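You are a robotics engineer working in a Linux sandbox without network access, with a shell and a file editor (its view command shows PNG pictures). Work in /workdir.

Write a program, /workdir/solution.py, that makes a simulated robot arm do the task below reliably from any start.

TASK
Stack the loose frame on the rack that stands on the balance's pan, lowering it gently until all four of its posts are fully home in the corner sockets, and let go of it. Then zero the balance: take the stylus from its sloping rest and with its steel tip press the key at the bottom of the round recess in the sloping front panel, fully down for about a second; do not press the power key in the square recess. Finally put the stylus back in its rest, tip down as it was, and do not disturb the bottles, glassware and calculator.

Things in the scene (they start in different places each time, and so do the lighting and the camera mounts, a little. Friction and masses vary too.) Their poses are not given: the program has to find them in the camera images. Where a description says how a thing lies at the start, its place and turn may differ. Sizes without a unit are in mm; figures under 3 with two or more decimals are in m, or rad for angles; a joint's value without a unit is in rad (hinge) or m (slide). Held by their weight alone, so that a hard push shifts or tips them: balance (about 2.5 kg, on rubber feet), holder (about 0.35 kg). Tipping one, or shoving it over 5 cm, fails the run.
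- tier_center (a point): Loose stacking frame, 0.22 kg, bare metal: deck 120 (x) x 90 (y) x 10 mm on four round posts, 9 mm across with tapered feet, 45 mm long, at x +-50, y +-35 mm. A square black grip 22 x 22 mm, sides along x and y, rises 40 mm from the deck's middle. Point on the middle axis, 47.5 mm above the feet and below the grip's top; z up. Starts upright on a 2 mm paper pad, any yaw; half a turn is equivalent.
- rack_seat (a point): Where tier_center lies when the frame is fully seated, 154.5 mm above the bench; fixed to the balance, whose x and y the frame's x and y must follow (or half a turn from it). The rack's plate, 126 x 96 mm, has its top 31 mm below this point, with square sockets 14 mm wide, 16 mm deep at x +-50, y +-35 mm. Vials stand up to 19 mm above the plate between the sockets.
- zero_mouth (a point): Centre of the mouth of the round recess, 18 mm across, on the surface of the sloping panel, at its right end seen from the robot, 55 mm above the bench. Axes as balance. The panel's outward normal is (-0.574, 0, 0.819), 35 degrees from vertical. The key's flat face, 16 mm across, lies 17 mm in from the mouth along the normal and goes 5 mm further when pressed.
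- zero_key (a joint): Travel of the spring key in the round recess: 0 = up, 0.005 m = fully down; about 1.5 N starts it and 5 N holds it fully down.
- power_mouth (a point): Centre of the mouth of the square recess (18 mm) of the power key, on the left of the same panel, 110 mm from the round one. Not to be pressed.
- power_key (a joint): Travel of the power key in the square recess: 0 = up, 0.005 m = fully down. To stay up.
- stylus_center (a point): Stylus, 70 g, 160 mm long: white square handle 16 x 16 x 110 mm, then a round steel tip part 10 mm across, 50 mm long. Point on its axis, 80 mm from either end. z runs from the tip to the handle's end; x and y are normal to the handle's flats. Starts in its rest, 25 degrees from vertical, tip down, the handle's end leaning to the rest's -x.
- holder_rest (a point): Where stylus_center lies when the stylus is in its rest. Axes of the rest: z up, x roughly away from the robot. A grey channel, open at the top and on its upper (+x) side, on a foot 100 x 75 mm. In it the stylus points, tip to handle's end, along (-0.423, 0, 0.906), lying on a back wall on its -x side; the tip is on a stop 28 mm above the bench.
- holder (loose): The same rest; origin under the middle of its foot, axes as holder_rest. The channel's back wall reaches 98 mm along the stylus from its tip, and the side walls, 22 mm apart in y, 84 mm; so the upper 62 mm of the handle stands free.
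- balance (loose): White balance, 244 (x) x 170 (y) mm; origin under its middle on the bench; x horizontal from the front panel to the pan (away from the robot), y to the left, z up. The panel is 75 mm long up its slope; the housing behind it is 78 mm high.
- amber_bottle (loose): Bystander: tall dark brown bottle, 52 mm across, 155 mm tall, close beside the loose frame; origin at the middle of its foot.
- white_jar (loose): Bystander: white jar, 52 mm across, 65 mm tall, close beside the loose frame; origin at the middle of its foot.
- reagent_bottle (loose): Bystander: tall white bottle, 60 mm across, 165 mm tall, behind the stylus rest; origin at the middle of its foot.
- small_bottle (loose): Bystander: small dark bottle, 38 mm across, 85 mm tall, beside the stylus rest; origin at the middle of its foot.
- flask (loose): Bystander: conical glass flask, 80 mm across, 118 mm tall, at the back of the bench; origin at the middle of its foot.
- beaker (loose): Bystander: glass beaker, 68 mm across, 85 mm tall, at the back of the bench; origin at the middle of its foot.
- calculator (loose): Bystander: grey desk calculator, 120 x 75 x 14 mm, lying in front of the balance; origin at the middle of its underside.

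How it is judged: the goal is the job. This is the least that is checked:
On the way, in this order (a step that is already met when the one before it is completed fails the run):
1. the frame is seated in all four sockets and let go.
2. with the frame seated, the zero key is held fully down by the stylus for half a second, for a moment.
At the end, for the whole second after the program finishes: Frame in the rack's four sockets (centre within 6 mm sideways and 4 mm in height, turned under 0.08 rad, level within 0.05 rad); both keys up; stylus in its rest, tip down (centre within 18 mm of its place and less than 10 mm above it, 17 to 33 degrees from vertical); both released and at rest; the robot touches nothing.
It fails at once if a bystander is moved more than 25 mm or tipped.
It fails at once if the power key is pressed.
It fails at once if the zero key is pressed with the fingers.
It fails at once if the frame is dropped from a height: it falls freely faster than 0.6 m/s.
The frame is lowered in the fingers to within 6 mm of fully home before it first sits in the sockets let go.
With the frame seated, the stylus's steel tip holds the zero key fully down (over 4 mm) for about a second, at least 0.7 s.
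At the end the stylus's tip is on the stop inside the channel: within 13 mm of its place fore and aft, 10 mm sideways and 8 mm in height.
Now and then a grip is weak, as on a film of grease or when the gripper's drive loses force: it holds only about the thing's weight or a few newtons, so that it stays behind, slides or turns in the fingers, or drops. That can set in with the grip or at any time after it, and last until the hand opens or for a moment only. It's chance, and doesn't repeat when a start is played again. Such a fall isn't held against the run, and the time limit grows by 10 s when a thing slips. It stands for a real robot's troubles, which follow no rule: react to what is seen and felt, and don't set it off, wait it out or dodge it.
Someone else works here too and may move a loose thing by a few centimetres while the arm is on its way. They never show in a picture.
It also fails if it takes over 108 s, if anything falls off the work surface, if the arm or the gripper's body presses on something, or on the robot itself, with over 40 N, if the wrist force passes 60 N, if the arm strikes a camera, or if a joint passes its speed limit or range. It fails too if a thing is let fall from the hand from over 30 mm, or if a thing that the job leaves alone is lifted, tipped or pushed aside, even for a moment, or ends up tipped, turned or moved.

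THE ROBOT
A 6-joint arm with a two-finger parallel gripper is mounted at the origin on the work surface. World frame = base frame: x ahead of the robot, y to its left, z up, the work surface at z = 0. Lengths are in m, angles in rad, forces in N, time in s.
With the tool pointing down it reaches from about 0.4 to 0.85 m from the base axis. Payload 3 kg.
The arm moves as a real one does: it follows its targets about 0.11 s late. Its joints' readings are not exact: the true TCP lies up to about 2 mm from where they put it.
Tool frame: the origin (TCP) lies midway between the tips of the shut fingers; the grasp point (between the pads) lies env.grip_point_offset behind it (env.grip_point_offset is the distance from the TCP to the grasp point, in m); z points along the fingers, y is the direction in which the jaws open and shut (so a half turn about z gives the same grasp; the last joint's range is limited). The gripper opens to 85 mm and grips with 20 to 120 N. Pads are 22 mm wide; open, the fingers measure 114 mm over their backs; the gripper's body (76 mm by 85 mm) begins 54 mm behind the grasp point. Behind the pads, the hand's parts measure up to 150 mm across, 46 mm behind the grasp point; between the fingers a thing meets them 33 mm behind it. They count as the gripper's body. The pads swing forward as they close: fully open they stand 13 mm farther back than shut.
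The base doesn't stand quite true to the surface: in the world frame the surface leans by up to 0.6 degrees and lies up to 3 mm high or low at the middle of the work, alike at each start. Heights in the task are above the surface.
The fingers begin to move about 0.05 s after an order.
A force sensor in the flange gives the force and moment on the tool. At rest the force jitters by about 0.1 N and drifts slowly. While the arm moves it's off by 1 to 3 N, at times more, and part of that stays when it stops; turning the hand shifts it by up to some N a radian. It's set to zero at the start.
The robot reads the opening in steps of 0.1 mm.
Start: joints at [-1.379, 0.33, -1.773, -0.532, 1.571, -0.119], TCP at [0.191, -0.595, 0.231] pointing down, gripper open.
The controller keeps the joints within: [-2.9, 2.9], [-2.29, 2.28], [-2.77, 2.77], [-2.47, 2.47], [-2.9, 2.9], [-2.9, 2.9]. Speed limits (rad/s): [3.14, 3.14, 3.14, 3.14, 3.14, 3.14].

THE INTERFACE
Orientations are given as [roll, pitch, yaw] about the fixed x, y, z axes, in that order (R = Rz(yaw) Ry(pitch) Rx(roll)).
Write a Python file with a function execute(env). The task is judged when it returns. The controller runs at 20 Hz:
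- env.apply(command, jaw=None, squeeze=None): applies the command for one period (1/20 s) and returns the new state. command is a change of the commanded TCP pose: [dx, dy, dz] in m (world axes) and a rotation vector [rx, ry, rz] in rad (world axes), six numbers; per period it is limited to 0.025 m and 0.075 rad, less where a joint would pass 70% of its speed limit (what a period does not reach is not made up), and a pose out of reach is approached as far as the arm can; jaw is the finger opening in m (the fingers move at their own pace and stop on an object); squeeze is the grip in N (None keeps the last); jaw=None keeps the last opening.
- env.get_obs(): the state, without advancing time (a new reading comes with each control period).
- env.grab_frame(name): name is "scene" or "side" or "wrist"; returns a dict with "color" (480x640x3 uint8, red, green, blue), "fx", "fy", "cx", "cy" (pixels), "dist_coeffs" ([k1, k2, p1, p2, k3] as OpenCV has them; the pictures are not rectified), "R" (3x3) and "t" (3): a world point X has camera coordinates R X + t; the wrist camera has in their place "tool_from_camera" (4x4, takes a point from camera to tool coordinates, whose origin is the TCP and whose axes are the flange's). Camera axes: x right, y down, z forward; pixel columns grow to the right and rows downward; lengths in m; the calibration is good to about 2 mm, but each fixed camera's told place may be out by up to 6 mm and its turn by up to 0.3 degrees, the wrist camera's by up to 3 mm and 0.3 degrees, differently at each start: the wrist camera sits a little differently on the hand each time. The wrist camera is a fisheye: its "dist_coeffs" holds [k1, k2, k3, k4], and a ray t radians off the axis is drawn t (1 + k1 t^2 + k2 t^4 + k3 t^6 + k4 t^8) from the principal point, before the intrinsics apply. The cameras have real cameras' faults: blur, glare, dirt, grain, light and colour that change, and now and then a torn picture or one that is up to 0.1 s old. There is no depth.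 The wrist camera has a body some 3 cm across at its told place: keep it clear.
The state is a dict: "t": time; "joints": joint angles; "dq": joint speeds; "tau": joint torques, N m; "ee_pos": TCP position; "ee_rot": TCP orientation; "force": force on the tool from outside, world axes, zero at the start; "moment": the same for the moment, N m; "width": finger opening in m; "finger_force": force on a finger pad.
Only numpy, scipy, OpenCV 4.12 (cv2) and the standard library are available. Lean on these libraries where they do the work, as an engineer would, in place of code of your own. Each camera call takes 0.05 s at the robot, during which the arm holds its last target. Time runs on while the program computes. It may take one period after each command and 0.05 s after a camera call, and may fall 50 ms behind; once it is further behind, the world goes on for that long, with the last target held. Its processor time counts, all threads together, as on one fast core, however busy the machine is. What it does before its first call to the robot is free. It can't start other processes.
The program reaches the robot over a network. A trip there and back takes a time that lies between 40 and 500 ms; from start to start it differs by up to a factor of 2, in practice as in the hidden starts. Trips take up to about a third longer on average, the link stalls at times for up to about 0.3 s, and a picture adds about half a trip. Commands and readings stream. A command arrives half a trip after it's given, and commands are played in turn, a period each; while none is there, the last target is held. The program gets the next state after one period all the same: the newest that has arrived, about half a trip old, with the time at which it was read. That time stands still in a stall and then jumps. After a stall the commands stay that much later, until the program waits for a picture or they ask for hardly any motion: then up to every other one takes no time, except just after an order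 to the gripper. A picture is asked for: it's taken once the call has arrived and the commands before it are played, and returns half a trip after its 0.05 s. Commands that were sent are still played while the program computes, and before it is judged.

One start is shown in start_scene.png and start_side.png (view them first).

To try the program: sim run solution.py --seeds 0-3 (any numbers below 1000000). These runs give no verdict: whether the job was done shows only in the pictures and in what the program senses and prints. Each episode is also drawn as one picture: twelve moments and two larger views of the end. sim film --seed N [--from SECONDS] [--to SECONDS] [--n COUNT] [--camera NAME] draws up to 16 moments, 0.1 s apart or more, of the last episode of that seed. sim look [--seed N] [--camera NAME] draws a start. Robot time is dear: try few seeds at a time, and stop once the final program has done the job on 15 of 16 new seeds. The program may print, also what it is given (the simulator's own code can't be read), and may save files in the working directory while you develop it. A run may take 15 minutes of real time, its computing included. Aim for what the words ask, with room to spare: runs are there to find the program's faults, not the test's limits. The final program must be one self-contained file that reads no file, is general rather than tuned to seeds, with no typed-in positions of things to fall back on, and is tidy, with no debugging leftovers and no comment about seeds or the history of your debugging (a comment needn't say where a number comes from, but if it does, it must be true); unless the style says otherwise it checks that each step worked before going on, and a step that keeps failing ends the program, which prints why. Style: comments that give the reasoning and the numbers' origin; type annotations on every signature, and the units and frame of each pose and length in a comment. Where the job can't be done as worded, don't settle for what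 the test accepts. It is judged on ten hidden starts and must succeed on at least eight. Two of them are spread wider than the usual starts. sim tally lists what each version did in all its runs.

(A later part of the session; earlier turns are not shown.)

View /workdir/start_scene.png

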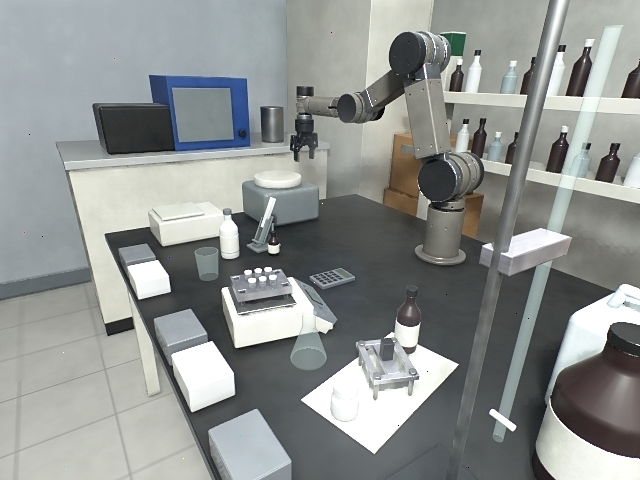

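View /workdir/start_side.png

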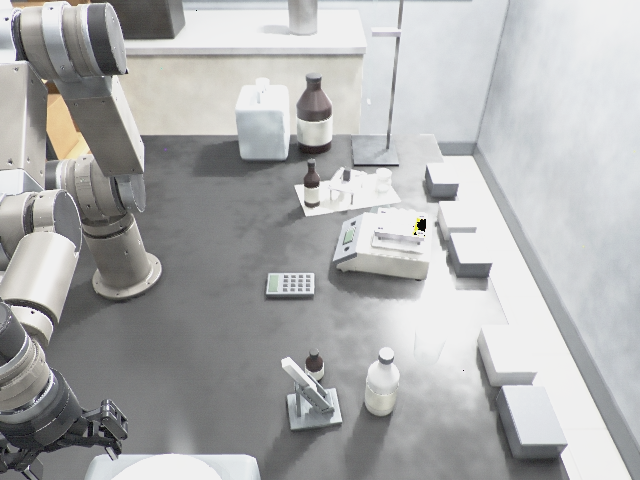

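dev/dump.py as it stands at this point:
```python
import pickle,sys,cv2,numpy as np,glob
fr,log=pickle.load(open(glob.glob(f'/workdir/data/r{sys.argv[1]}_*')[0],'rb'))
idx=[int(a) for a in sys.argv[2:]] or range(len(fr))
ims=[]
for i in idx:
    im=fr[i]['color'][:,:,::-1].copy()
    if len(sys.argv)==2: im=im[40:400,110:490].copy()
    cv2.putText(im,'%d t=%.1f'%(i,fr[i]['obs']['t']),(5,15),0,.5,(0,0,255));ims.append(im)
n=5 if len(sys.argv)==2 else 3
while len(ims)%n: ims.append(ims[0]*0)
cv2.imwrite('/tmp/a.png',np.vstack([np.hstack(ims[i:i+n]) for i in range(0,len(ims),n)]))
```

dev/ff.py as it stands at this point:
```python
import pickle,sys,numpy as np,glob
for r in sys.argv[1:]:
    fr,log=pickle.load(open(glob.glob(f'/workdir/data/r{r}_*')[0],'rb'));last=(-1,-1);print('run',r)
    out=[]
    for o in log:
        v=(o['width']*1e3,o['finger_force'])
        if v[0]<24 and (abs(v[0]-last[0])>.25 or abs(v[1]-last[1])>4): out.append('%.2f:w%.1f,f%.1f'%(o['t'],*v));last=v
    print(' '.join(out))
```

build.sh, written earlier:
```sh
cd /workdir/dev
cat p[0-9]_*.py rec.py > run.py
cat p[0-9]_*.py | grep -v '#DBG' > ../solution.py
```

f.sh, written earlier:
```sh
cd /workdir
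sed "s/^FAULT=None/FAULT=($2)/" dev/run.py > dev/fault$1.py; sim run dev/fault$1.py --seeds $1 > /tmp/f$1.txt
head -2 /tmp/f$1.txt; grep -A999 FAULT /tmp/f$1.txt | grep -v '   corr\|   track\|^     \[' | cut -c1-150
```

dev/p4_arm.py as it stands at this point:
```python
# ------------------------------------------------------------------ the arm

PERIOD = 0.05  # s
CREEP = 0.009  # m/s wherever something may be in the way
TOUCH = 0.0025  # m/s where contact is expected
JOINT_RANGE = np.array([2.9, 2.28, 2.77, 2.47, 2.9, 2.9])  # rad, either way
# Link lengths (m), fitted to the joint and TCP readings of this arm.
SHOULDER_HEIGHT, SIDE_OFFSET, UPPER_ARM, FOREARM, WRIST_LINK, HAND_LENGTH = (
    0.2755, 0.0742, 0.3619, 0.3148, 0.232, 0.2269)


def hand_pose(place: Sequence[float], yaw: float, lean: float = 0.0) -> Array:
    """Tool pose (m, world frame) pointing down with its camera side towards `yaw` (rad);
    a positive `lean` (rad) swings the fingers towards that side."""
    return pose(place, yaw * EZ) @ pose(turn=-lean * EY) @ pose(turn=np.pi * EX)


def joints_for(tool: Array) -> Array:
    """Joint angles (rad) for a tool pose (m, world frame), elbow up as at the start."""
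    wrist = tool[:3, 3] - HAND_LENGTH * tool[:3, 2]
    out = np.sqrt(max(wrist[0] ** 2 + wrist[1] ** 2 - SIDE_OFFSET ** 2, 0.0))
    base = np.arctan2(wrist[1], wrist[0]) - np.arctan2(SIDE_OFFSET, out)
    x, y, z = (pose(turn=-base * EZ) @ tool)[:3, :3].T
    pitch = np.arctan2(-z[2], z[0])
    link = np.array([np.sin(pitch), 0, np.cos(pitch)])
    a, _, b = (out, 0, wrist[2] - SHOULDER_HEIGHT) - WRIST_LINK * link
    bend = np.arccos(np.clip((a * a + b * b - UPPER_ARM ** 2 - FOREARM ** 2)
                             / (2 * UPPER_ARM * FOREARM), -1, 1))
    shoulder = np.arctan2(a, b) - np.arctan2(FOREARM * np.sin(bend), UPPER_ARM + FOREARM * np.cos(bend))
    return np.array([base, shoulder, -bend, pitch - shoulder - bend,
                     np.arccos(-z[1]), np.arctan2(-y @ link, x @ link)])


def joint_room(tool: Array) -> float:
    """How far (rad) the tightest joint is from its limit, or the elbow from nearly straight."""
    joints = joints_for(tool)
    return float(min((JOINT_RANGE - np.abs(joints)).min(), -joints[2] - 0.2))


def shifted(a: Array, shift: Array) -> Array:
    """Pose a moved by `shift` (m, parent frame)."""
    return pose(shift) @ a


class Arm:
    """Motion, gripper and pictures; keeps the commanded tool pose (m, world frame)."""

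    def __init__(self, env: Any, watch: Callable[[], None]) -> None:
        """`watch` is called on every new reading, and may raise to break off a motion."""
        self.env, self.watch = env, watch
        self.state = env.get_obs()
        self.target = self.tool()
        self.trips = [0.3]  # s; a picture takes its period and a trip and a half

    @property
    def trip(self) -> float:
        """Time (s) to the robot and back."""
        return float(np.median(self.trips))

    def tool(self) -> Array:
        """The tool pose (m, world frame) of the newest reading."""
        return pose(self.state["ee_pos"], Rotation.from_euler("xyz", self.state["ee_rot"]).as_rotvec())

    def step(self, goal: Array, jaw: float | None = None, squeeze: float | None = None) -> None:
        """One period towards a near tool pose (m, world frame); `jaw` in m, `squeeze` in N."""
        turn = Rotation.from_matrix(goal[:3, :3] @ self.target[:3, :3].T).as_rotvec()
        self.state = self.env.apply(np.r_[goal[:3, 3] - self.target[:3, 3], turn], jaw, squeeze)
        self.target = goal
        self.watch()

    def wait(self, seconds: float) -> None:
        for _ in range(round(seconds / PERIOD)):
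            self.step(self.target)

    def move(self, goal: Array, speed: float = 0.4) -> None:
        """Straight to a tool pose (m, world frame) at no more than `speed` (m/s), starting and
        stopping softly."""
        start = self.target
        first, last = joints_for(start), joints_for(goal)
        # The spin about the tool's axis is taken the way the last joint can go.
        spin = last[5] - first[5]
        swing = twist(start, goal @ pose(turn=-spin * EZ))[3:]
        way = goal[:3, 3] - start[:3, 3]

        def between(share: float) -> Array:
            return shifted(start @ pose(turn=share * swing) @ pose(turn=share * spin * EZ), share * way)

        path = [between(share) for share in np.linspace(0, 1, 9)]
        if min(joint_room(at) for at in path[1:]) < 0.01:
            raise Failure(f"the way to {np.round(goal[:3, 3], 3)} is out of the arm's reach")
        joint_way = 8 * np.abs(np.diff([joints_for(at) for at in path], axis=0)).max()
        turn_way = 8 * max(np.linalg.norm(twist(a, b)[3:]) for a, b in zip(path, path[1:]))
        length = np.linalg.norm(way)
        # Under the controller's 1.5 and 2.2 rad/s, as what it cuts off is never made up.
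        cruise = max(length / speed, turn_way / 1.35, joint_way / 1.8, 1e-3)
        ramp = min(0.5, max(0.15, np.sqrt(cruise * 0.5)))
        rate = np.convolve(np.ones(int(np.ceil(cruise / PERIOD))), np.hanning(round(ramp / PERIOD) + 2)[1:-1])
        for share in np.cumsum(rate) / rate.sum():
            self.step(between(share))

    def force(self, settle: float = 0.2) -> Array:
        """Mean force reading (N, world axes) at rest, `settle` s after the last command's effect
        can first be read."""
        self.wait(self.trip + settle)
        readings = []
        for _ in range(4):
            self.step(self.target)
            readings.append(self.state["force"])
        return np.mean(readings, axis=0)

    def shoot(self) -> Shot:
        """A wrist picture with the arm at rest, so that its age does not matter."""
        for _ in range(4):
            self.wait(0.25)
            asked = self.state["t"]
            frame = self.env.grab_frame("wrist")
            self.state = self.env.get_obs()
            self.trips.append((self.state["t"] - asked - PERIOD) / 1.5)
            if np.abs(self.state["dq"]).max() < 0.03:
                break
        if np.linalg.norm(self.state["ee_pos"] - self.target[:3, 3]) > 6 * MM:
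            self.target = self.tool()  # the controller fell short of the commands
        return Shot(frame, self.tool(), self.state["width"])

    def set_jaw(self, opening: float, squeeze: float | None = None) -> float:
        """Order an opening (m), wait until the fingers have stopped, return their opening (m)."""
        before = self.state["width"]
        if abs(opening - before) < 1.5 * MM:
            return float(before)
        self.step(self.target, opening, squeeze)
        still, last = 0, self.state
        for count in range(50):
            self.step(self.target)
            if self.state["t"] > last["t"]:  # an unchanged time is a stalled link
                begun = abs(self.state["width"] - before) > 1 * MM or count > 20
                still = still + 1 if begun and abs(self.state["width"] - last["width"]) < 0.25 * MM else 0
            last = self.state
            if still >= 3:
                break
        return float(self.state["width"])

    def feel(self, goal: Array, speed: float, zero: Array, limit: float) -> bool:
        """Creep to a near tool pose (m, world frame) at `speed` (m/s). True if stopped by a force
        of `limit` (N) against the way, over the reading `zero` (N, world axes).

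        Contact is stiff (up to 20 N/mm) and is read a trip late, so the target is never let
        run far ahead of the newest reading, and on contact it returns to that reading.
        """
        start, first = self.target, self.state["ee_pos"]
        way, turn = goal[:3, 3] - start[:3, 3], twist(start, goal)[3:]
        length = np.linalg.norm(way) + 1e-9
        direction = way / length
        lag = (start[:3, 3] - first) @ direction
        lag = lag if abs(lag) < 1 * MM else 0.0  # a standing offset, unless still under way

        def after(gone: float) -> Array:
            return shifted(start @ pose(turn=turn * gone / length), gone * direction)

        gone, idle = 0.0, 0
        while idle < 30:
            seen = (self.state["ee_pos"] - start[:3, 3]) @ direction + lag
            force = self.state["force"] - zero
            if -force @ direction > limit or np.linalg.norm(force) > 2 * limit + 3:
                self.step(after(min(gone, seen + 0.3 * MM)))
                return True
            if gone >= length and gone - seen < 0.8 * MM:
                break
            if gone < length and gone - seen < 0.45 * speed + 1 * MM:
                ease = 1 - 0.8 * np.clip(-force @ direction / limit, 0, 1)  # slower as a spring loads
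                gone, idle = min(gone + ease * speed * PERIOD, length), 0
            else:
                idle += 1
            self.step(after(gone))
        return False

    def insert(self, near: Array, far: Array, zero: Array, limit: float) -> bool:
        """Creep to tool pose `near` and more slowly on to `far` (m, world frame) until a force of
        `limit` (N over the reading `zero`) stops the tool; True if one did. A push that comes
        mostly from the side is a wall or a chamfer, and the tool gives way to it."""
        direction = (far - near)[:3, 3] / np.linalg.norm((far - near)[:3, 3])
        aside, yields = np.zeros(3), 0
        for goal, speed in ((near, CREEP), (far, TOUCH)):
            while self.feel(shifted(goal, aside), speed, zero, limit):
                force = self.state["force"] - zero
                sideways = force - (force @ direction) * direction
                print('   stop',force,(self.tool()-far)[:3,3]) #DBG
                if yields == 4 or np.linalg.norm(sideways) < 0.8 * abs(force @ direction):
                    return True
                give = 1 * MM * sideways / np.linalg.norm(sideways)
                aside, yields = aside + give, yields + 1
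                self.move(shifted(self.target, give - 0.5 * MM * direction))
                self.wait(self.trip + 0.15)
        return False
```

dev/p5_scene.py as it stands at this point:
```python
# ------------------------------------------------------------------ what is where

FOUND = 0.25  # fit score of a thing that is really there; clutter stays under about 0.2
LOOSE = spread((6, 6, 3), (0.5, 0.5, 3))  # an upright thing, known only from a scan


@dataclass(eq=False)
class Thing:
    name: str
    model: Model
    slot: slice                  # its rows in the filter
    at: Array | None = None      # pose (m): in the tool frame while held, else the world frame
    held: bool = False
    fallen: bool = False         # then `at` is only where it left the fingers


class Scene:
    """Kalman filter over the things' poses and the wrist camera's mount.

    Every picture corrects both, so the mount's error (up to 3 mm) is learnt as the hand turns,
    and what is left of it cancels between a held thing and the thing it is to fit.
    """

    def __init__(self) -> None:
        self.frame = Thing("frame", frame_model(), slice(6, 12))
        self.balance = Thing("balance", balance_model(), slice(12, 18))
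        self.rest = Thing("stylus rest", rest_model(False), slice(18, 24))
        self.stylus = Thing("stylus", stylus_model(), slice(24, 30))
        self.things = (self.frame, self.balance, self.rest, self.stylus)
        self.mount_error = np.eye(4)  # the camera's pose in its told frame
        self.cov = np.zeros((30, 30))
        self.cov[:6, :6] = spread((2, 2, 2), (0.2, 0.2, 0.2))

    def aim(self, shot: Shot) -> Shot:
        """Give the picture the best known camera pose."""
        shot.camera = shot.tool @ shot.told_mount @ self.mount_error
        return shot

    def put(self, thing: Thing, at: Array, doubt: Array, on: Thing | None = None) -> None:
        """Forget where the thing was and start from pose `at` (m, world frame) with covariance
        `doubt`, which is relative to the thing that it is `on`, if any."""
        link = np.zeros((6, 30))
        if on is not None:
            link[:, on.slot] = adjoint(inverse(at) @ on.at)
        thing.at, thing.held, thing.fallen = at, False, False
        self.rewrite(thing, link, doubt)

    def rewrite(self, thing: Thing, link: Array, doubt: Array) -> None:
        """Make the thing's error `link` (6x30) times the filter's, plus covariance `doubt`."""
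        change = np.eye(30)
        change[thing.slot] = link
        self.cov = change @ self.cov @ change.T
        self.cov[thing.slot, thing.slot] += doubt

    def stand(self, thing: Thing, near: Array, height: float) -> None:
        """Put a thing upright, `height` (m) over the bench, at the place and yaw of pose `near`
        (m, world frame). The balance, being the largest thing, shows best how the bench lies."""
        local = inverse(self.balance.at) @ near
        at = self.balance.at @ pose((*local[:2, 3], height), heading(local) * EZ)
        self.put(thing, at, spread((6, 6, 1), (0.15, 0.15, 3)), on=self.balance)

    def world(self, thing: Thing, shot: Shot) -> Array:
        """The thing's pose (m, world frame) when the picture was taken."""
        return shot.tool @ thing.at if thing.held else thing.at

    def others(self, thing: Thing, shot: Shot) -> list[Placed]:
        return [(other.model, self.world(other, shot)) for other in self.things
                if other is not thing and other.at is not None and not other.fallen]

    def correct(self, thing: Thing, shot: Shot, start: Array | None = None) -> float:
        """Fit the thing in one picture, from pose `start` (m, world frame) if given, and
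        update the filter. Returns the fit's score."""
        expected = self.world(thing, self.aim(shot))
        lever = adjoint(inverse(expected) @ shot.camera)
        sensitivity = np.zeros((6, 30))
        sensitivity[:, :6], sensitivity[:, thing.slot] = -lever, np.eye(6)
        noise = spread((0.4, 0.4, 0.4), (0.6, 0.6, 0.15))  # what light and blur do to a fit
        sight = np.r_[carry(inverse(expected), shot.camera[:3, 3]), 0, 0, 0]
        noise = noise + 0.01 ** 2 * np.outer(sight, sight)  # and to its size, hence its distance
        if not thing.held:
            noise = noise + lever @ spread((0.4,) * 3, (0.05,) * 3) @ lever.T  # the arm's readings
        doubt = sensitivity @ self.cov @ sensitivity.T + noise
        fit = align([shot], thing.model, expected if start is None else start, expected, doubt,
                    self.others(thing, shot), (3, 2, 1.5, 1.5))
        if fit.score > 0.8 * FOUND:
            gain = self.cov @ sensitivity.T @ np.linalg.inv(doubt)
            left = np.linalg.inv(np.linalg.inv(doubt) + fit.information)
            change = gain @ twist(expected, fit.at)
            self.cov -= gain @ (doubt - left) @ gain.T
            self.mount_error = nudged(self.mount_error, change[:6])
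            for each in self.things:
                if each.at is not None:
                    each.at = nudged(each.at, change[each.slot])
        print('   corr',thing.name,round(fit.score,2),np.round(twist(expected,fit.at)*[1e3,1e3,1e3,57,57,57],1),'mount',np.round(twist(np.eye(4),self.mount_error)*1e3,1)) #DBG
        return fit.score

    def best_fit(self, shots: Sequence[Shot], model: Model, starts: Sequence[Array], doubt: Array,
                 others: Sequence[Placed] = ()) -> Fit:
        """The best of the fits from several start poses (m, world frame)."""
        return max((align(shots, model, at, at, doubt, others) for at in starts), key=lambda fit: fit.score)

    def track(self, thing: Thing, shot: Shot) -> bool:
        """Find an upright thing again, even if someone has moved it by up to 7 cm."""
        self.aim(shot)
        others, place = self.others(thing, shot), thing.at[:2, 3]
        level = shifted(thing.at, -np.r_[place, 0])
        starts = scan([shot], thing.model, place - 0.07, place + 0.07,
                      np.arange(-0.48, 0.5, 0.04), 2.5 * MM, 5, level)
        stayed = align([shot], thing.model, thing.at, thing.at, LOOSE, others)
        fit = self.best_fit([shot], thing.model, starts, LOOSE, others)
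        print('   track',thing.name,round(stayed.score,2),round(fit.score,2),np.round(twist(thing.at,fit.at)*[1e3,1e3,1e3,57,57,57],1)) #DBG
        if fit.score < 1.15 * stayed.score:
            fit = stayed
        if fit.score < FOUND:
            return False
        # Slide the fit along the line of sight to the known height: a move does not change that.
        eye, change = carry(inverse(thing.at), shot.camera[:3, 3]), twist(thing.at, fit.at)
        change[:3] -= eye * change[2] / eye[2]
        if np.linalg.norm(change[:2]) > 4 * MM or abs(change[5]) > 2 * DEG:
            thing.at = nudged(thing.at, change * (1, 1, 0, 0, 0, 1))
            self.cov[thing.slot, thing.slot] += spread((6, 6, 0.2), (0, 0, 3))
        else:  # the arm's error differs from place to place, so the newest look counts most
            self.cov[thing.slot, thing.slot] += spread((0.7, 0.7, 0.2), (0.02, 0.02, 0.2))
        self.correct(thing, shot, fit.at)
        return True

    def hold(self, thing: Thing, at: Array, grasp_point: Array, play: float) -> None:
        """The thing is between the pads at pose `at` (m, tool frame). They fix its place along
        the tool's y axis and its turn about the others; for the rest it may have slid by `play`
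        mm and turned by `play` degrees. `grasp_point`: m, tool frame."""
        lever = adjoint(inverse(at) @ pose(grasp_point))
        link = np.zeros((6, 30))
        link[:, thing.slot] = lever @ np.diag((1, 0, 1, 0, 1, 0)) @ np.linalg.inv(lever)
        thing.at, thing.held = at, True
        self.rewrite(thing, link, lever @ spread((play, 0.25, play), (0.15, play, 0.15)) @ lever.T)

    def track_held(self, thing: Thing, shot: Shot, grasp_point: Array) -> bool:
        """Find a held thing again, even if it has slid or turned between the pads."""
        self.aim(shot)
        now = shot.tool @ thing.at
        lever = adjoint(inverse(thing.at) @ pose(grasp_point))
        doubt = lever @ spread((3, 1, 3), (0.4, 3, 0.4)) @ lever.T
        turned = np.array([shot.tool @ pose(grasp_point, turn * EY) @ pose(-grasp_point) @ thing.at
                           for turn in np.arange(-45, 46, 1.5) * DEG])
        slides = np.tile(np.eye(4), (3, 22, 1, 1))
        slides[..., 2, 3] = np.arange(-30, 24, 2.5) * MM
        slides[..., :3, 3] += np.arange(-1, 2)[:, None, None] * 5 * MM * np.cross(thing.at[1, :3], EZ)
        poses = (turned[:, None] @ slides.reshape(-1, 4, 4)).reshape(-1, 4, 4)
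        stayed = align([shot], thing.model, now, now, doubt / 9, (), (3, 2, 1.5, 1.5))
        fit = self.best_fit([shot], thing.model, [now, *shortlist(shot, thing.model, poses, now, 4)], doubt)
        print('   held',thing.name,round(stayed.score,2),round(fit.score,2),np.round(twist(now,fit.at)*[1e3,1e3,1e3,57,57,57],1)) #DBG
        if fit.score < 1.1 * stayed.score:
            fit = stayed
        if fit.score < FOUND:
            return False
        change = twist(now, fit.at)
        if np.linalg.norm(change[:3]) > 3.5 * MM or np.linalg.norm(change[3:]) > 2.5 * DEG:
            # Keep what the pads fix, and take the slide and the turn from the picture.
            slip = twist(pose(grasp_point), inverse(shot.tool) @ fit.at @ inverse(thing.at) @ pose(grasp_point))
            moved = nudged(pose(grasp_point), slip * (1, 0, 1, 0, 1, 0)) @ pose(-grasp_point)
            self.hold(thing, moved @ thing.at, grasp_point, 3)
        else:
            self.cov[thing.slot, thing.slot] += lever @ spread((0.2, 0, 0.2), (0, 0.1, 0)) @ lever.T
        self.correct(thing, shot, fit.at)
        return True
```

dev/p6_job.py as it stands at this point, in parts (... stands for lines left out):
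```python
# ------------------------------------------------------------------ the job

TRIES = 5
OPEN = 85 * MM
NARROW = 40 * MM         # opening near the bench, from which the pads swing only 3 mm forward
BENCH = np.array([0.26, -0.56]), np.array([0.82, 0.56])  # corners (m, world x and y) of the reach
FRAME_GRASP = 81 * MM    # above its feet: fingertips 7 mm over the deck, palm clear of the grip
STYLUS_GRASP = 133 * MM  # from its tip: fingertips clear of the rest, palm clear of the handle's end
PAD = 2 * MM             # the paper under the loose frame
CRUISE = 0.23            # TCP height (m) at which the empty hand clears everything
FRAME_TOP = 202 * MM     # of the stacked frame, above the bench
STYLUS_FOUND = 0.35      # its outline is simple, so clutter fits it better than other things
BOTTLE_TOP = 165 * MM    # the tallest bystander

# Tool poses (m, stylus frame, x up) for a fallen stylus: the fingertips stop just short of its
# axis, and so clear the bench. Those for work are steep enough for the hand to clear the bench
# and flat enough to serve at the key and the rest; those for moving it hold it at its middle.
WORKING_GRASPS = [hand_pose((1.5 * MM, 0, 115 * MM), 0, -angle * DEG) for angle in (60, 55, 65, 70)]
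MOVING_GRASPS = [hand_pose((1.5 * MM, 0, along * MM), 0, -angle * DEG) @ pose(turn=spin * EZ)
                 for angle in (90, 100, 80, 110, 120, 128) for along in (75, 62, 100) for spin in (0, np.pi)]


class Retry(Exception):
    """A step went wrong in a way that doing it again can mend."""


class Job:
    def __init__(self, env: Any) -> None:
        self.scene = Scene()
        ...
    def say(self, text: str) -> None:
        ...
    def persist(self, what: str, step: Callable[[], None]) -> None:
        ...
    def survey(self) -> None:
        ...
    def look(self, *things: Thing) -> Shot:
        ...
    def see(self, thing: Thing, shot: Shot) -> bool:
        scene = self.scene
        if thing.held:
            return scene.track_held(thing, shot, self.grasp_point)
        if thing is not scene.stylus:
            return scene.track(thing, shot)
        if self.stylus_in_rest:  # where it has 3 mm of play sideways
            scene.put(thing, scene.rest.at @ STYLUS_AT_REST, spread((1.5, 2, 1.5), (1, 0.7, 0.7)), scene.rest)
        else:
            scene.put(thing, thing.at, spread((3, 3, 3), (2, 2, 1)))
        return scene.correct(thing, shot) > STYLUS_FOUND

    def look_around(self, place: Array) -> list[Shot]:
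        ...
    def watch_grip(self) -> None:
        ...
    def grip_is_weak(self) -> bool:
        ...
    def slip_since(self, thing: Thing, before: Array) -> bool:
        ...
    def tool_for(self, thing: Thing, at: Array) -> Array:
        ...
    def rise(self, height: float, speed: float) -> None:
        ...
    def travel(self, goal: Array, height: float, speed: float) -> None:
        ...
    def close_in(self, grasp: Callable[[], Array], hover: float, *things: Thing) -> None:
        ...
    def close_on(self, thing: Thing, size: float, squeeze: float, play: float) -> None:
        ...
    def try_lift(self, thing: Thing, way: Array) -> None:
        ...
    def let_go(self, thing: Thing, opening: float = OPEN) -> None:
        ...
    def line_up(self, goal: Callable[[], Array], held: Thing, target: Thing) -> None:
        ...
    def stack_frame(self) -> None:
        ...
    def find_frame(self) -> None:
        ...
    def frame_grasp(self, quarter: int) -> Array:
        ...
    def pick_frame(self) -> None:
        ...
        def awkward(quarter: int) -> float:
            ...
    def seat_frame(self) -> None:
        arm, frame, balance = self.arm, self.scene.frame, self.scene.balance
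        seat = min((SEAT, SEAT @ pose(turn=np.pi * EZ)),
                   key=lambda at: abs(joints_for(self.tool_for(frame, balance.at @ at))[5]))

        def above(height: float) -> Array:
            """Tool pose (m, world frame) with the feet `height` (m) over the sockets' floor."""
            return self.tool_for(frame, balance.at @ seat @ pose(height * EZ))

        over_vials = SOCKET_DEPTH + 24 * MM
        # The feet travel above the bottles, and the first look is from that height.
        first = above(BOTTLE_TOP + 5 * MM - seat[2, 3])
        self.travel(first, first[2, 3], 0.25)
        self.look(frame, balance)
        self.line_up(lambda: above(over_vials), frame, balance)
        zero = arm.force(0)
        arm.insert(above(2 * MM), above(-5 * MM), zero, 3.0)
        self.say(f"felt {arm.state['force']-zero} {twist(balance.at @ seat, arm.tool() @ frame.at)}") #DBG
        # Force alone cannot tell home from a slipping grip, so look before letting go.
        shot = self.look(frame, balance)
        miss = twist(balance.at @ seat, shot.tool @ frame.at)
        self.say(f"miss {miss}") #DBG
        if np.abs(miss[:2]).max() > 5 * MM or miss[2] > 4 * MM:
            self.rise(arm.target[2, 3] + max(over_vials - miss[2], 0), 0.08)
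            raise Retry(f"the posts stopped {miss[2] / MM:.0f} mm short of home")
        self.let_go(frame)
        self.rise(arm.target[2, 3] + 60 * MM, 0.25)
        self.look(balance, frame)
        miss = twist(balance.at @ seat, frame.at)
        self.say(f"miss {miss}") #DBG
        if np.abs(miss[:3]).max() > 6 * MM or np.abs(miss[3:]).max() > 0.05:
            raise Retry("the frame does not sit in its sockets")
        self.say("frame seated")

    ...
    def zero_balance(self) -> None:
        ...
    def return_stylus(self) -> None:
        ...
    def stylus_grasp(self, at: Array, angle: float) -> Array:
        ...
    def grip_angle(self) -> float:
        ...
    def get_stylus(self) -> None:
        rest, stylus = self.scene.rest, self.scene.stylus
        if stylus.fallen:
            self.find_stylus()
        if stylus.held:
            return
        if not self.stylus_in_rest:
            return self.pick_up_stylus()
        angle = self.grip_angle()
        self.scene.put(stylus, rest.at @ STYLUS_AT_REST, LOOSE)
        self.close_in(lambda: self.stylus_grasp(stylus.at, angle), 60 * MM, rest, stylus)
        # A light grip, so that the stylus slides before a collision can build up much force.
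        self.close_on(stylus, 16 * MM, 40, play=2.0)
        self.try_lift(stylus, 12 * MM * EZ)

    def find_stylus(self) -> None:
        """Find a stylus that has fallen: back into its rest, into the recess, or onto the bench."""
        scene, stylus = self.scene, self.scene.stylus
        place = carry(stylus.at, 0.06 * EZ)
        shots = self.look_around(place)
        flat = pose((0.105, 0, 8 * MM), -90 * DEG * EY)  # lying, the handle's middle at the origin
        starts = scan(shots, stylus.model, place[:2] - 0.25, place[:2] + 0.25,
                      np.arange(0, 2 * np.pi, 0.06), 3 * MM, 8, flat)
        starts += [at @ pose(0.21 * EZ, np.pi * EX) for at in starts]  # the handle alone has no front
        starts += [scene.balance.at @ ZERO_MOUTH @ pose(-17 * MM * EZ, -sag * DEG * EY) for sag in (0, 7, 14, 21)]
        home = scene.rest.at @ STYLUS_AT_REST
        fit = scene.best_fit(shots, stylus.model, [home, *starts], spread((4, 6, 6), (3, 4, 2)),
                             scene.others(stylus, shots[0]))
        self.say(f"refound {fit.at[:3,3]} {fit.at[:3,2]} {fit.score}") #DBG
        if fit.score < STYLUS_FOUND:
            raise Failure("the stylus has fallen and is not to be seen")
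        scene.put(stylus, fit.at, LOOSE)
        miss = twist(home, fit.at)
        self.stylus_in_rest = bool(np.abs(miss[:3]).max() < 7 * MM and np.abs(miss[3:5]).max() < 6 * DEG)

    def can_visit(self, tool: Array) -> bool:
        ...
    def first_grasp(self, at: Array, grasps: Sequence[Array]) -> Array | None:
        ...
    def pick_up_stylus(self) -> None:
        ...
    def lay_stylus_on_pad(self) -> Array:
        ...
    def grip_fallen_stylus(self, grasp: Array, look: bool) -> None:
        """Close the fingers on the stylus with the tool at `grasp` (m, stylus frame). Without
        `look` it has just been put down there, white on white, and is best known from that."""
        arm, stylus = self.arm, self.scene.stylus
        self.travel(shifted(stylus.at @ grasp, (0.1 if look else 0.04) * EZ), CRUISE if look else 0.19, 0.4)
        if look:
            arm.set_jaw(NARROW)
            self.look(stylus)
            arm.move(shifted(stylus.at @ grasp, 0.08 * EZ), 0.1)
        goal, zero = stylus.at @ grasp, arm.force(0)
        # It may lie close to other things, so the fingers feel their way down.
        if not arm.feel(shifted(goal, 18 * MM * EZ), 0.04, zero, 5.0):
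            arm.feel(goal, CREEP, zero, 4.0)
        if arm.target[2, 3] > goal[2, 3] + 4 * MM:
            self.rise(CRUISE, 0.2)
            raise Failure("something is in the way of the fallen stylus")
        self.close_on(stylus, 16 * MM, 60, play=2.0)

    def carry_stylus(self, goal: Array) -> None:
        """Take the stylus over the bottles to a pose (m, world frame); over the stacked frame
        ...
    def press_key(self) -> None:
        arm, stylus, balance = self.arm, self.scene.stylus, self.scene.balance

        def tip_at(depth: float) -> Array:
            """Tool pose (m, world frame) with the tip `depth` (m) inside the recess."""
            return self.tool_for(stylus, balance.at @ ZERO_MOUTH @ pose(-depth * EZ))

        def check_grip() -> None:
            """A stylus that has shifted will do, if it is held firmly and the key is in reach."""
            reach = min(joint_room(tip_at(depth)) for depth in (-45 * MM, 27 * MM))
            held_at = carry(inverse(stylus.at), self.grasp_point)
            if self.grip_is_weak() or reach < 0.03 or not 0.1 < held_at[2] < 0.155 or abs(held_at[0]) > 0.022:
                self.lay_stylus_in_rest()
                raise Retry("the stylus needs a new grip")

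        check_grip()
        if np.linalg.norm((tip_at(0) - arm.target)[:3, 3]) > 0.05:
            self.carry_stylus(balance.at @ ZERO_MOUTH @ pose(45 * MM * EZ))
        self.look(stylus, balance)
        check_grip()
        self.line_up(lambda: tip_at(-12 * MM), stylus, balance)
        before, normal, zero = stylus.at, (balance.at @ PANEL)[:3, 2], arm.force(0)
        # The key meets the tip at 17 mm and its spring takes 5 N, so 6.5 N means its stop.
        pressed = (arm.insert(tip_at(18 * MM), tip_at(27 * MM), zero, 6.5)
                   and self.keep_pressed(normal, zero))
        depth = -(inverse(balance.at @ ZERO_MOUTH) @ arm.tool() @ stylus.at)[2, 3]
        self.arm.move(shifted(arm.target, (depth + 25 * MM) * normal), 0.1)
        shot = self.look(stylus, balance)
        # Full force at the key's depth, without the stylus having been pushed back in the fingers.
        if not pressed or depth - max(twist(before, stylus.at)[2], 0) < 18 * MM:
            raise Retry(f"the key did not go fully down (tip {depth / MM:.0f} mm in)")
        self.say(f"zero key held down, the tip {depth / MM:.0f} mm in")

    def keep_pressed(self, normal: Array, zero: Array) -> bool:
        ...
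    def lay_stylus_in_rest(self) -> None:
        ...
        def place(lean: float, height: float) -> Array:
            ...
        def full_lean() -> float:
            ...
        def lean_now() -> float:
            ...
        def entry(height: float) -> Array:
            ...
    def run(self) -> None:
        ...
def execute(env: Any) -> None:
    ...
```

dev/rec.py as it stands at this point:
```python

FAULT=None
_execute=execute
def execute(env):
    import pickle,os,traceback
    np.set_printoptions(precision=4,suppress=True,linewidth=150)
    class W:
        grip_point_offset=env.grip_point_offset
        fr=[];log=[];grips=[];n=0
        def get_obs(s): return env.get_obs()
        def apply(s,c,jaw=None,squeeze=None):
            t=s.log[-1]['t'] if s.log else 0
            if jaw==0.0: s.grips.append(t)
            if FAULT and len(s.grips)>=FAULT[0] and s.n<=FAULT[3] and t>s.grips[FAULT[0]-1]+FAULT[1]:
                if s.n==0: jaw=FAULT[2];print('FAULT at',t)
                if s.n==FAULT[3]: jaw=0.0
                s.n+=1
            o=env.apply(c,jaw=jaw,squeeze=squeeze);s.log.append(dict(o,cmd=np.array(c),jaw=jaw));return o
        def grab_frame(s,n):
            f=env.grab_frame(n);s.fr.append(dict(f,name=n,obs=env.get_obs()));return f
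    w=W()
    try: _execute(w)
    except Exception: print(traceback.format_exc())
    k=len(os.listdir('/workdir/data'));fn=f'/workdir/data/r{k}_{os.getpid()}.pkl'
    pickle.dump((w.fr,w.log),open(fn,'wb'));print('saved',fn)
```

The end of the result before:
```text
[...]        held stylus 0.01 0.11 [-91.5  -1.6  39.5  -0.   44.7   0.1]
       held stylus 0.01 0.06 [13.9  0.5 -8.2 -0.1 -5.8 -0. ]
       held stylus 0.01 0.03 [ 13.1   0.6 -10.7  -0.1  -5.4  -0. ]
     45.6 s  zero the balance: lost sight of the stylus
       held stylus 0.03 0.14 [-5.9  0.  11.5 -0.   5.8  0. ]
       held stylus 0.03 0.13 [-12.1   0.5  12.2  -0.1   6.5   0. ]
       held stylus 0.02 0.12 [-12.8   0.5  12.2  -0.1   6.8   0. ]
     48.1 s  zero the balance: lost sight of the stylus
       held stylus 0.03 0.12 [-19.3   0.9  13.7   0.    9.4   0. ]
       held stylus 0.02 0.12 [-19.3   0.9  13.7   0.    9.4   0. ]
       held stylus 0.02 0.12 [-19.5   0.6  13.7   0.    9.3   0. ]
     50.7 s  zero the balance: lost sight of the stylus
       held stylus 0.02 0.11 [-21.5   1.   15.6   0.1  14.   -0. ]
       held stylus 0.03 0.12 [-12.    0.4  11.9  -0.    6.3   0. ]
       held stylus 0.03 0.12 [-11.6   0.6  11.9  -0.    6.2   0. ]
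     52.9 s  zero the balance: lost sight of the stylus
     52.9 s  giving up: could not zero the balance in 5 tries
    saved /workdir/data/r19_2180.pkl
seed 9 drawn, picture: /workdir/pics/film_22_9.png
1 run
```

```bash
cd /workdir; python3 dev/dump.py 21; cp /tmp/a.png /tmp/b.png; python3 dev/dump.py 19 14 15 18; python3 dev/ff.py 19 20 21
```

View /tmp/a.png

View /tmp/b.png

```text
run 19
12.11:w21.3,f54.0 27.38:w23.7,f0.0 33.89:w15.7,f7.4 33.94:w15.3,f43.7 37.34:w16.0,f0.8
run 20
12.08:w22.9,f0.8 12.15:w21.3,f53.7 12.40:w21.8,f10.2 13.13:w21.9,f6.1 16.15:w21.3,f45.1 16.20:w21.3,f52.1 19.82:w21.8,f15.3 19.88:w21.9,f0.5 20.13:w19.6,f0.0 20.15:w17.2,f0.0 20.33:w0.0,f0.0 20.68:w3.6,f0.0 20.73:w12.0,f0.0 20.77:w18.4,f0.0 29.48:w21.3,f45.8 29.52:w21.3,f51.1 49.80:w22.4,f0.0 49.86:w15.3,f43.2 50.70:w15.6,f28.9 50.74:w15.9,f8.1 51.13:w15.3,f44.4 52.63:w15.9,f13.6 52.68:w22.5,f0.0 54.95:w15.3,f43.7 79.89:w20.1,f0.0
Traceback (most recent call last):
  File "/workdir/dev/dump.py", line 2, in <module>
    fr,log=pickle.load(open(glob.glob(f'/workdir/data/r{sys.argv[1]}_*')[0],'rb'))
                            ~~~~~~~~~~~~~~~~~~~~~~~~~~~~~~~~~~~~~~~~~~~~^^^
IndexError: list index out of range
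Traceback (most recent call last):
  File "/workdir/dev/ff.py", line 3, in <module>
    fr,log=pickle.load(open(glob.glob(f'/workdir/data/r{r}_*')[0],'rb'));last=(-1,-1);print('run',r)
                            ~~~~~~~~~~~~~~~~~~~~~~~~~~~~~~~~~~^^^
IndexError: list index out of range
```

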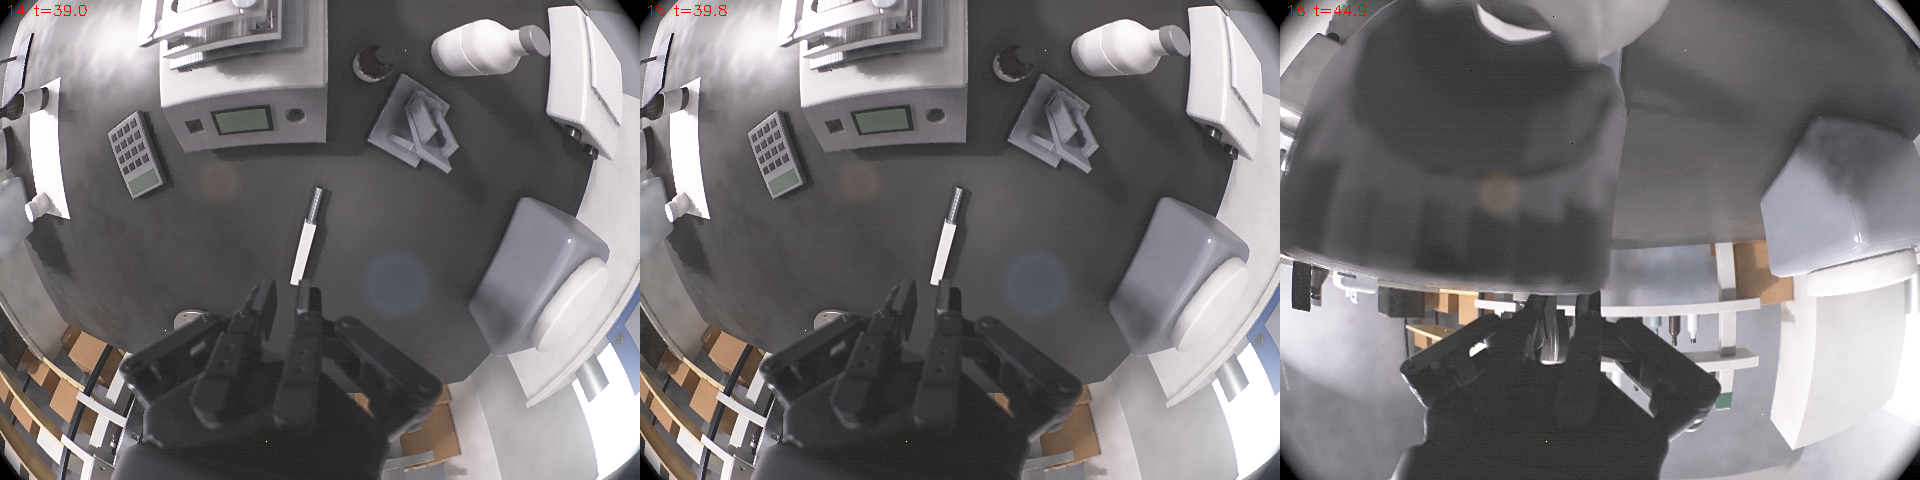

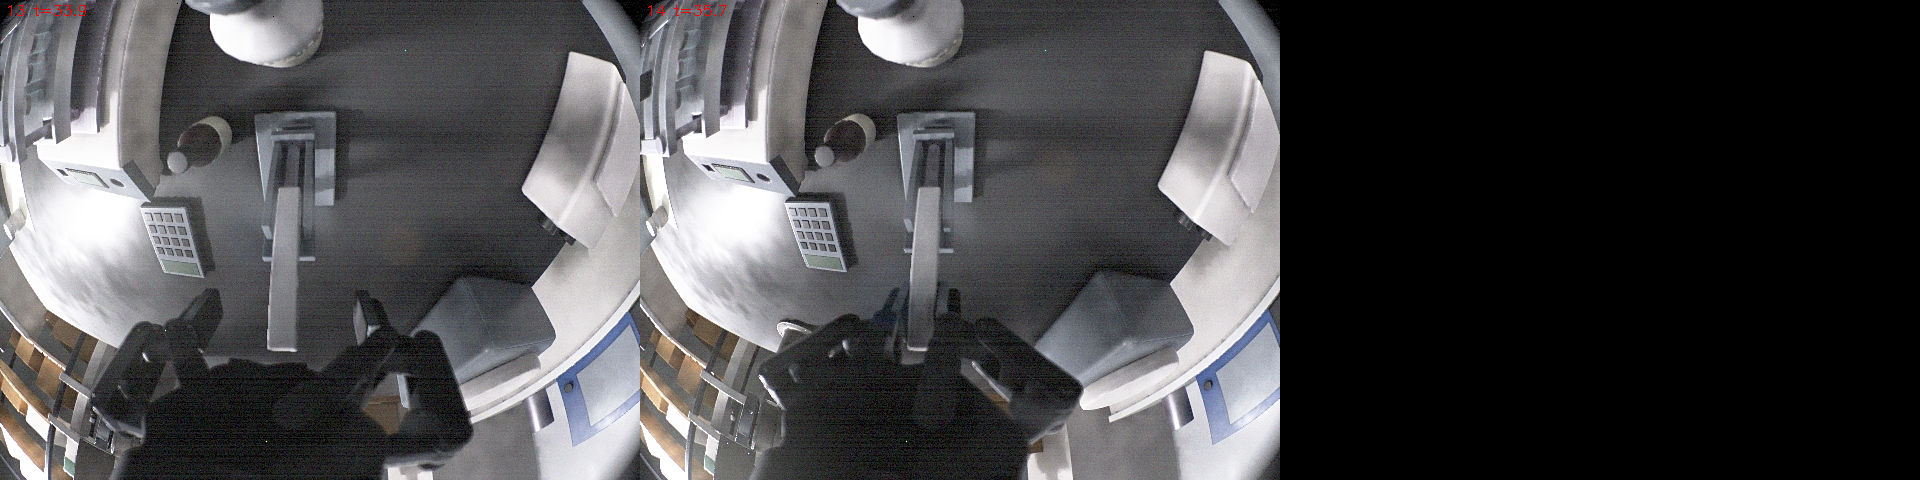

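```bash
cd /workdir/dev; python3 - <<'E'
s=open('p4_arm.py').read()
a=s.index("    def insert(");b=s.index("            while self.feel(shifted(goal, aside)")
s=s[:a]+'''    def insert(self, stages: Sequence[tuple[Array, float, float]], zero: Array) -> bool:
        """Creep along a line of stages, each a tool pose (m, world frame), a speed (m/s) and the
        force (N over the reading `zero`) that stops it; True if one did. A push that comes
        mostly from the side is a wall or a chamfer, and the tool gives way to it."""
        way = (stages[-1][0] - stages[0][0])[:3, 3]
        direction, aside, yields = way / np.linalg.norm(way), np.zeros(3), 0
        for goal, speed, limit in stages:
'''+s[b:]
s=s.replace("(self.tool()-far)","(self.tool()-stages[-1][0])")
open('p4_arm.py','w').write(s)

s=open('p5_scene.py').read()
s=s.replace('''    slot: slice                  # its rows in the filter
''','''    slot: slice                  # its rows in the filter
    found: float = FOUND         # least score of a true fit
''')
s=s.replace('slice(24, 30))','slice(24, 30), 0.33)  # plain, so easier to mimic')
s=s.replace("if fit.score > 0.8 * FOUND:","if fit.score > 0.8 * thing.found:").replace("if fit.score < FOUND:","if fit.score < thing.found:")
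open('p5_scene.py','w').write(s)

s=open('p6_job.py').read()
import re
s=re.sub(r"STYLUS_FOUND = .*\n","",s).replace("scene.correct(thing, shot) > STYLUS_FOUND","scene.correct(thing, shot) > thing.found").replace("fit.score < STYLUS_FOUND","fit.score < stylus.found")
s=s.replace("arm.insert(above(2 * MM), above(-5 * MM), zero, 3.0)","arm.insert([(above(2 * MM), CREEP, 3.0), (above(-5 * MM), TOUCH, 3.0)], zero)")
a=s.index("        self.line_up(lambda: tip_at(-12");b=s.index("        self.arm.move(shifted(arm.target, (depth + 25")
s=s[:a]+'''        self.line_up(lambda: tip_at(-7 * MM), stylus, balance)
        before, normal, zero = stylus.at, (balance.at @ PANEL)[:3, 2], arm.force(0)
        # Slowly past the rim, in case of a miss. The key meets the tip at 17 mm and its spring
        # takes 5 N, so 6.5 N means its stop.
        stopped = arm.insert([(tip_at(3 * MM), 0.005, 3.0), (tip_at(17 * MM), 0.012, 6.5),
                              (tip_at(27 * MM), TOUCH, 6.5)], zero)
        depth = -(inverse(balance.at @ ZERO_MOUTH) @ arm.tool() @ stylus.at)[2, 3]
        pressed = stopped and depth > 18 * MM and self.keep_pressed(normal, zero)
'''+s[b:]
s=s.replace("        shot = self.look(stylus, balance)\n        # Full","        self.look(stylus, balance)\n        # Full")
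s=s.replace('''        # A light grip, so that the stylus slides before a collision can build up much force.
        self.close_on(stylus, 16 * MM, 40, play=2.0)''','''        self.close_on(stylus, 16 * MM, STYLUS_SQUEEZE, play=2.0)''')
s=s.replace("16 * MM, 60, play","16 * MM, STYLUS_SQUEEZE, play")
s=s.replace("CRUISE =","STYLUS_SQUEEZE = 35.0    # N: light, so that it slides before a collision builds up much force\nCRUISE =",1)
s=s.replace("NARROW = 40 * MM         # opening near the bench, from which the pads swing only 3 mm forward","NARROW = 30 * MM         # opening near the bench, from which the pads swing only 1 mm forward")
a=s.index("        goal, zero = stylus.at @ grasp");b=s.index("        self.close_on(stylus, 16 * MM, STYLUS_SQUEEZE, play=2.0)\n\n    def carry")
s=s[:a]+'''        goal, zero = stylus.at @ grasp, arm.force(0)
        # It may lie close to other things, so the fingers feel their way down, and as the pads
        # get only the handle's 16 mm to hold, they go on until they touch the bench.
        for height, speed in ((20 * MM, 0.05), (2 * MM, 0.012), (-4 * MM, 0.004)):
            if arm.feel(shifted(goal, height * EZ), speed, zero, 4.0):
                arm.move(shifted(arm.target, 2 * MM * EZ))
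                break
        if arm.target[2, 3] > goal[2, 3] + 7 * MM:
            self.rise(CRUISE, 0.2)
            raise Failure("something is in the way of the fallen stylus")
'''+s[b:]
s=s.replace("shifted(stylus.at @ grasp, 0.08 * EZ), 0.1)","shifted(stylus.at @ grasp, 0.06 * EZ), 0.15)")
a=s.index("# Tool poses (m, stylus frame, x up)");b=s.index("class Retry")
s=s[:a]+'''
def bench_grasp(along: float, angle: float, spin: float = 0.0) -> Array:
    """Tool pose (m, stylus frame, x up) on a lying stylus, `along` (m) from its tip and at `angle`
    (rad) to it, with the lower corners of the fingertips 1 mm over the bench. A `spin` of half a
    turn (rad) puts the camera on the side away from the tip."""
    return hand_pose((11 * MM * abs(np.cos(angle)) - 7 * MM, 0, along), 0, -angle) @ pose(turn=spin * EZ)


# Steep enough for the hand to clear the bench, flat enough to serve at the key and at the rest.
WORKING_GRASPS = [bench_grasp(112 * MM, angle * DEG) for angle in (65, 60, 70, 55)]
# Near its centre of mass, good only for moving it.
MOVING_GRASPS = [bench_grasp(along * MM, angle * DEG, spin) for angle in (90, 100, 80, 110, 120, 128)
                 for along in (75, 65, 100) for spin in (0, np.pi)]


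'''+s[b:]
open('p6_job.py','w').write(s)
s=open('rec.py').read()
s=s.replace("            if jaw==0.0: s.grips.append(t)","            if jaw==0.0 and (not FAULT or FAULT[0]==1 or not s.grips or s.log[-1]['ee_pos'][2]>.1): s.grips.append(t)\n            if t>105 and not s.saved: s.saved=1;save()")
s=s.replace("n=0","n=0;saved=0",1)
s=s[:s.index("    w=W()")]+'''    w=W()
    k=len(os.listdir('/workdir/data'));fn=f'/workdir/data/r{os.getpid()}_.pkl'
    def save(): pickle.dump((w.fr,w.log),open(fn,'wb'));print('saved',fn)
    try: _execute(w)
    except Exception: print(traceback.format_exc())
    save()
'''
open('rec.py','w').write(s)
E
sh build.sh; cd ..; sh dev/f.sh 6 2,4.5,0.022,6 > /tmp/1 & sh dev/f.sh 8 2,7,0.022,6 > /tmp/2 &  sh dev/f.sh 9 2,4,0.01585,330 > /tmp/3; wait; cat /tmp/1 /tmp/2 /tmp/3
```

```text
seed 6: ran (105.7 s, 5.82 s of it while the program computed)
  peaks (forces smoothed over 0.04 s; joint_speed as a share of its limit): {'wrist_N': 30.36, 'joint_speed': 0.49}
    FAULT at 37.325
     38.5 s  zero the balance: the stylus slipped out of the fingers
     42.4 s  refound [ 0.2712 -0.0816  0.0076] [-0.9921  0.1236 -0.0217] 0.5292066542458479
     52.4 s  grip 0.015042 37.539836168289185
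     69.2 s  grip 0.015042 45.30347898602486
       held stylus 0.35 0.41 [-6.1  0.7 -1.9 -0.1  2.9  0.2]
       held stylus 0.37 0.44 [15.  -0.3  2.2 -0.5 -8.5 -0.1]
       held stylus 0.46 0.5 [ 0.2 -0.2  0.4 -0.3  0.7 -0. ]
       stop [-3.0929 -0.7144  6.5701] [-0.016   0.001   0.0207]
       held stylus 0.43 0.45 [ 0.7 -0.1  0.4 -0.3  0.2 -0. ]
     79.7 s  zero the balance: the key did not go fully down (tip 1 mm in)
       held stylus 0.45 0.48 [ 0.7 -0.1  0.3 -0.3  0.1 -0. ]
       held stylus 0.5 0.53 [ 0.2 -0.2  0.3 -0.3  0.6  0. ]
       stop [-3.9352  0.3496  6.7099] [-0.0028 -0.0002  0.0045]
     90.9 s  push [7.8 8.5 9.2 9.1 8.7 9.  8.9 9.2 9.1 9.1 9.  9.  9.  9.  9.1]
       held stylus 0.43 0.44 [ 1.4 -0.1  0.9 -0.1  1.2 -0.1]
     92.4 s  zero key held down, the tip 22 mm in
       held stylus 0.44 0.45 [ 0.9 -0.   0.2 -0.2  0.2  0.1]
       held stylus 0.54 0.56 [ 0.4  0.   0.2 -0.2  0.2 -0. ]
    101.4 s  felt [-1.373   0.0843  6.6677] [ 0.0005 -0.0005  0.0011 -0.0007 -0.0018 -0.0011]
       held stylus 0.45 0.48 [-8.5  1.  -0.2  0.3  5.   0. ]
    101.9 s  miss [-0.0003  0.0002  0.0001] 24.976278377268734
    104.2 s  miss [ 0.0002 -0.0001  0.0003 -0.0001 -0.0036 -0.0113]
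    104.2 s  stylus back in its rest
    saved /workdir/data/r8336_.pkl
seed 6 drawn, picture: /workdir/pics/film_24_6.png
1 run
seed 8: ran (101.55 s, 6.95 s of it while the program computed)
  peaks (forces smoothed over 0.04 s; joint_speed as a share of its limit): {'wrist_N': 38.95, 'joint_speed': 0.54}
    FAULT at 40.3833
       held stylus 0.52 0.55 [-0.4  0.5 -0.2 -0.2 -0.3  0.1]
     41.5 s  zero the balance: the stylus slipped out of the fingers
     45.1 s  refound [ 0.3927 -0.0579  0.0078] [-0.9554 -0.2946 -0.0195] 0.5465871506125457
     54.7 s  grip 0.015042 37.94476912356913
     71.0 s  grip 0.015042 43.17994426935911
       held stylus 0.35 0.42 [-21.8   1.7  -2.1   0.6   8.9  -0.1]
       held stylus 0.61 0.66 [13.  -0.9  2.5 -0.8 -7.2  0.1]
       held stylus 0.57 0.59 [ 9.2 -0.7  1.3 -0.8 -5.8  0.1]
       stop [-7.3641 -0.3278  9.6417] [-0.0142 -0.0023  0.0206]
       held stylus 0.61 0.63 [ 8.7 -0.9  1.  -0.8 -5.3  0.1]
     81.9 s  zero the balance: the key did not go fully down (tip 2 mm in)
       held stylus 0.62 0.65 [ 8.3 -1.   1.  -0.8 -5.   0.1]
       held stylus 0.57 0.6 [ 8.  -0.9  1.  -0.8 -5.   0.1]
       stop [-4.1662 -0.3063  5.7449] [-0.0144 -0.0021  0.021 ]
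       held stylus 0.62 0.63 [-1.2  0.4 -0.1 -0.   0.7  0.1]
     87.9 s  zero the balance: the key did not go fully down (tip 1 mm in)
       held stylus 0.61 0.61 [-2.4  0.6 -0.4  0.   1.1  0. ]
       held stylus 0.57 0.6 [ 7.8 -0.9  0.8 -0.8 -5.   0.1]
       stop [-7.4498 -0.8122 10.5362] [-0.0141 -0.0023  0.0208]
       held stylus 0.6 0.63 [ 7.9 -1.   0.8 -0.8 -4.8  0.1]
     94.0 s  zero the balance: the key did not go fully down (tip 2 mm in)
       held stylus 0.6 0.63 [ 7.7 -1.   0.8 -0.8 -4.7  0.1]
       held stylus 0.56 0.58 [ 8.9 -1.2  1.1 -0.9 -5.4  0.1]
       stop [-4.1412  0.0019  6.8066] [-0.0142 -0.0021  0.0208]
       held stylus 0.63 0.66 [ 7.3 -0.9  0.7 -0.8 -4.7  0.1]
     99.9 s  zero the balance: the key did not go fully down (tip 2 mm in)
     99.9 s  giving up: could not zero the balance in 5 tries
    saved /workdir/data/r8335_.pkl
seed 8 drawn, picture: /workdir/pics/film_25_8.png
1 run
seed 9: ran (78.59 s, 5.35 s of it while the program computed)
  peaks (forces smoothed over 0.04 s; joint_speed as a share of its limit): {'wrist_N': 10.04, 'joint_speed': 0.5}
    FAULT at 37.15
       held stylus 0.59 0.6 [ 0.   0.1  0.1 -0.2 -0.3  0.1]
       held stylus 0.5 0.51 [ 0.1  0.3 -0.  -0.1 -0.5  0.1]
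       held stylus 0.65 0.66 [ 0.2  0.  -0.1 -0.3 -0.6  0.1]
     46.8 s  felt [-1.6221  0.8116  5.0488] [ 0.0009 -0.0005  0.0011 -0.0001 -0.0016  0.0007]
       held stylus 0.57 0.61 [-1.9 -0.   0.1 -0.2  1.8  0.1]
     47.3 s  miss [-0.0003 -0.0001  0.001 ] 25.030791825957735
     48.3 s  zero the balance: the stylus needs a new grip
     50.1 s  grip 0.015456 39.4695121049881
       held stylus 0.59 0.66 [ 4.7 -0.5  0.8 -0.5 -4.1  0.1]
       held stylus 0.56 0.59 [ 0.7 -0.1  0.4 -0.3  0.1  0.1]
       held stylus 0.51 0.55 [-0.1 -0.   0.3 -0.3  0.3  0.1]
       stop [-3.7347 -1.0224  6.9037] [-0.003  -0.0005  0.0044]
     64.5 s  push [ 7.8  8.8  9.4 10.5 10.6 10.6 11.1 10.7 11.1 10.7 11.  10.8 10.7 10.8]
       held stylus 0.52 0.54 [ 0.1  0.1  0.2 -0.2  0.2  0.1]
     66.0 s  zero key held down, the tip 22 mm in
       held stylus 0.56 0.59 [-0.  -0.1  0.1 -0.3  0.1  0.1]
       held stylus 0.7 0.72 [ 0.   0.1  0.1 -0.3 -0.1  0.1]
     74.3 s  felt [-0.9631  0.6063  3.3166] [ 0.0007 -0.0002  0.0008 -0.0005 -0.0017 -0.0008]
       held stylus 0.57 0.6 [-0.4 -0.1 -0.3 -0.4  0.1  0.1]
     74.8 s  miss [-0.0004  0.0003 -0.0001] 25.04126556392952
     77.1 s  miss [ 0.      0.0003  0.      0.0024 -0.0027 -0.0025]
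     77.1 s  stylus back in its rest
    saved /workdir/data/r8340_.pkl
seed 9 drawn, picture: /workdir/pics/film_26_9.png
1 run
```

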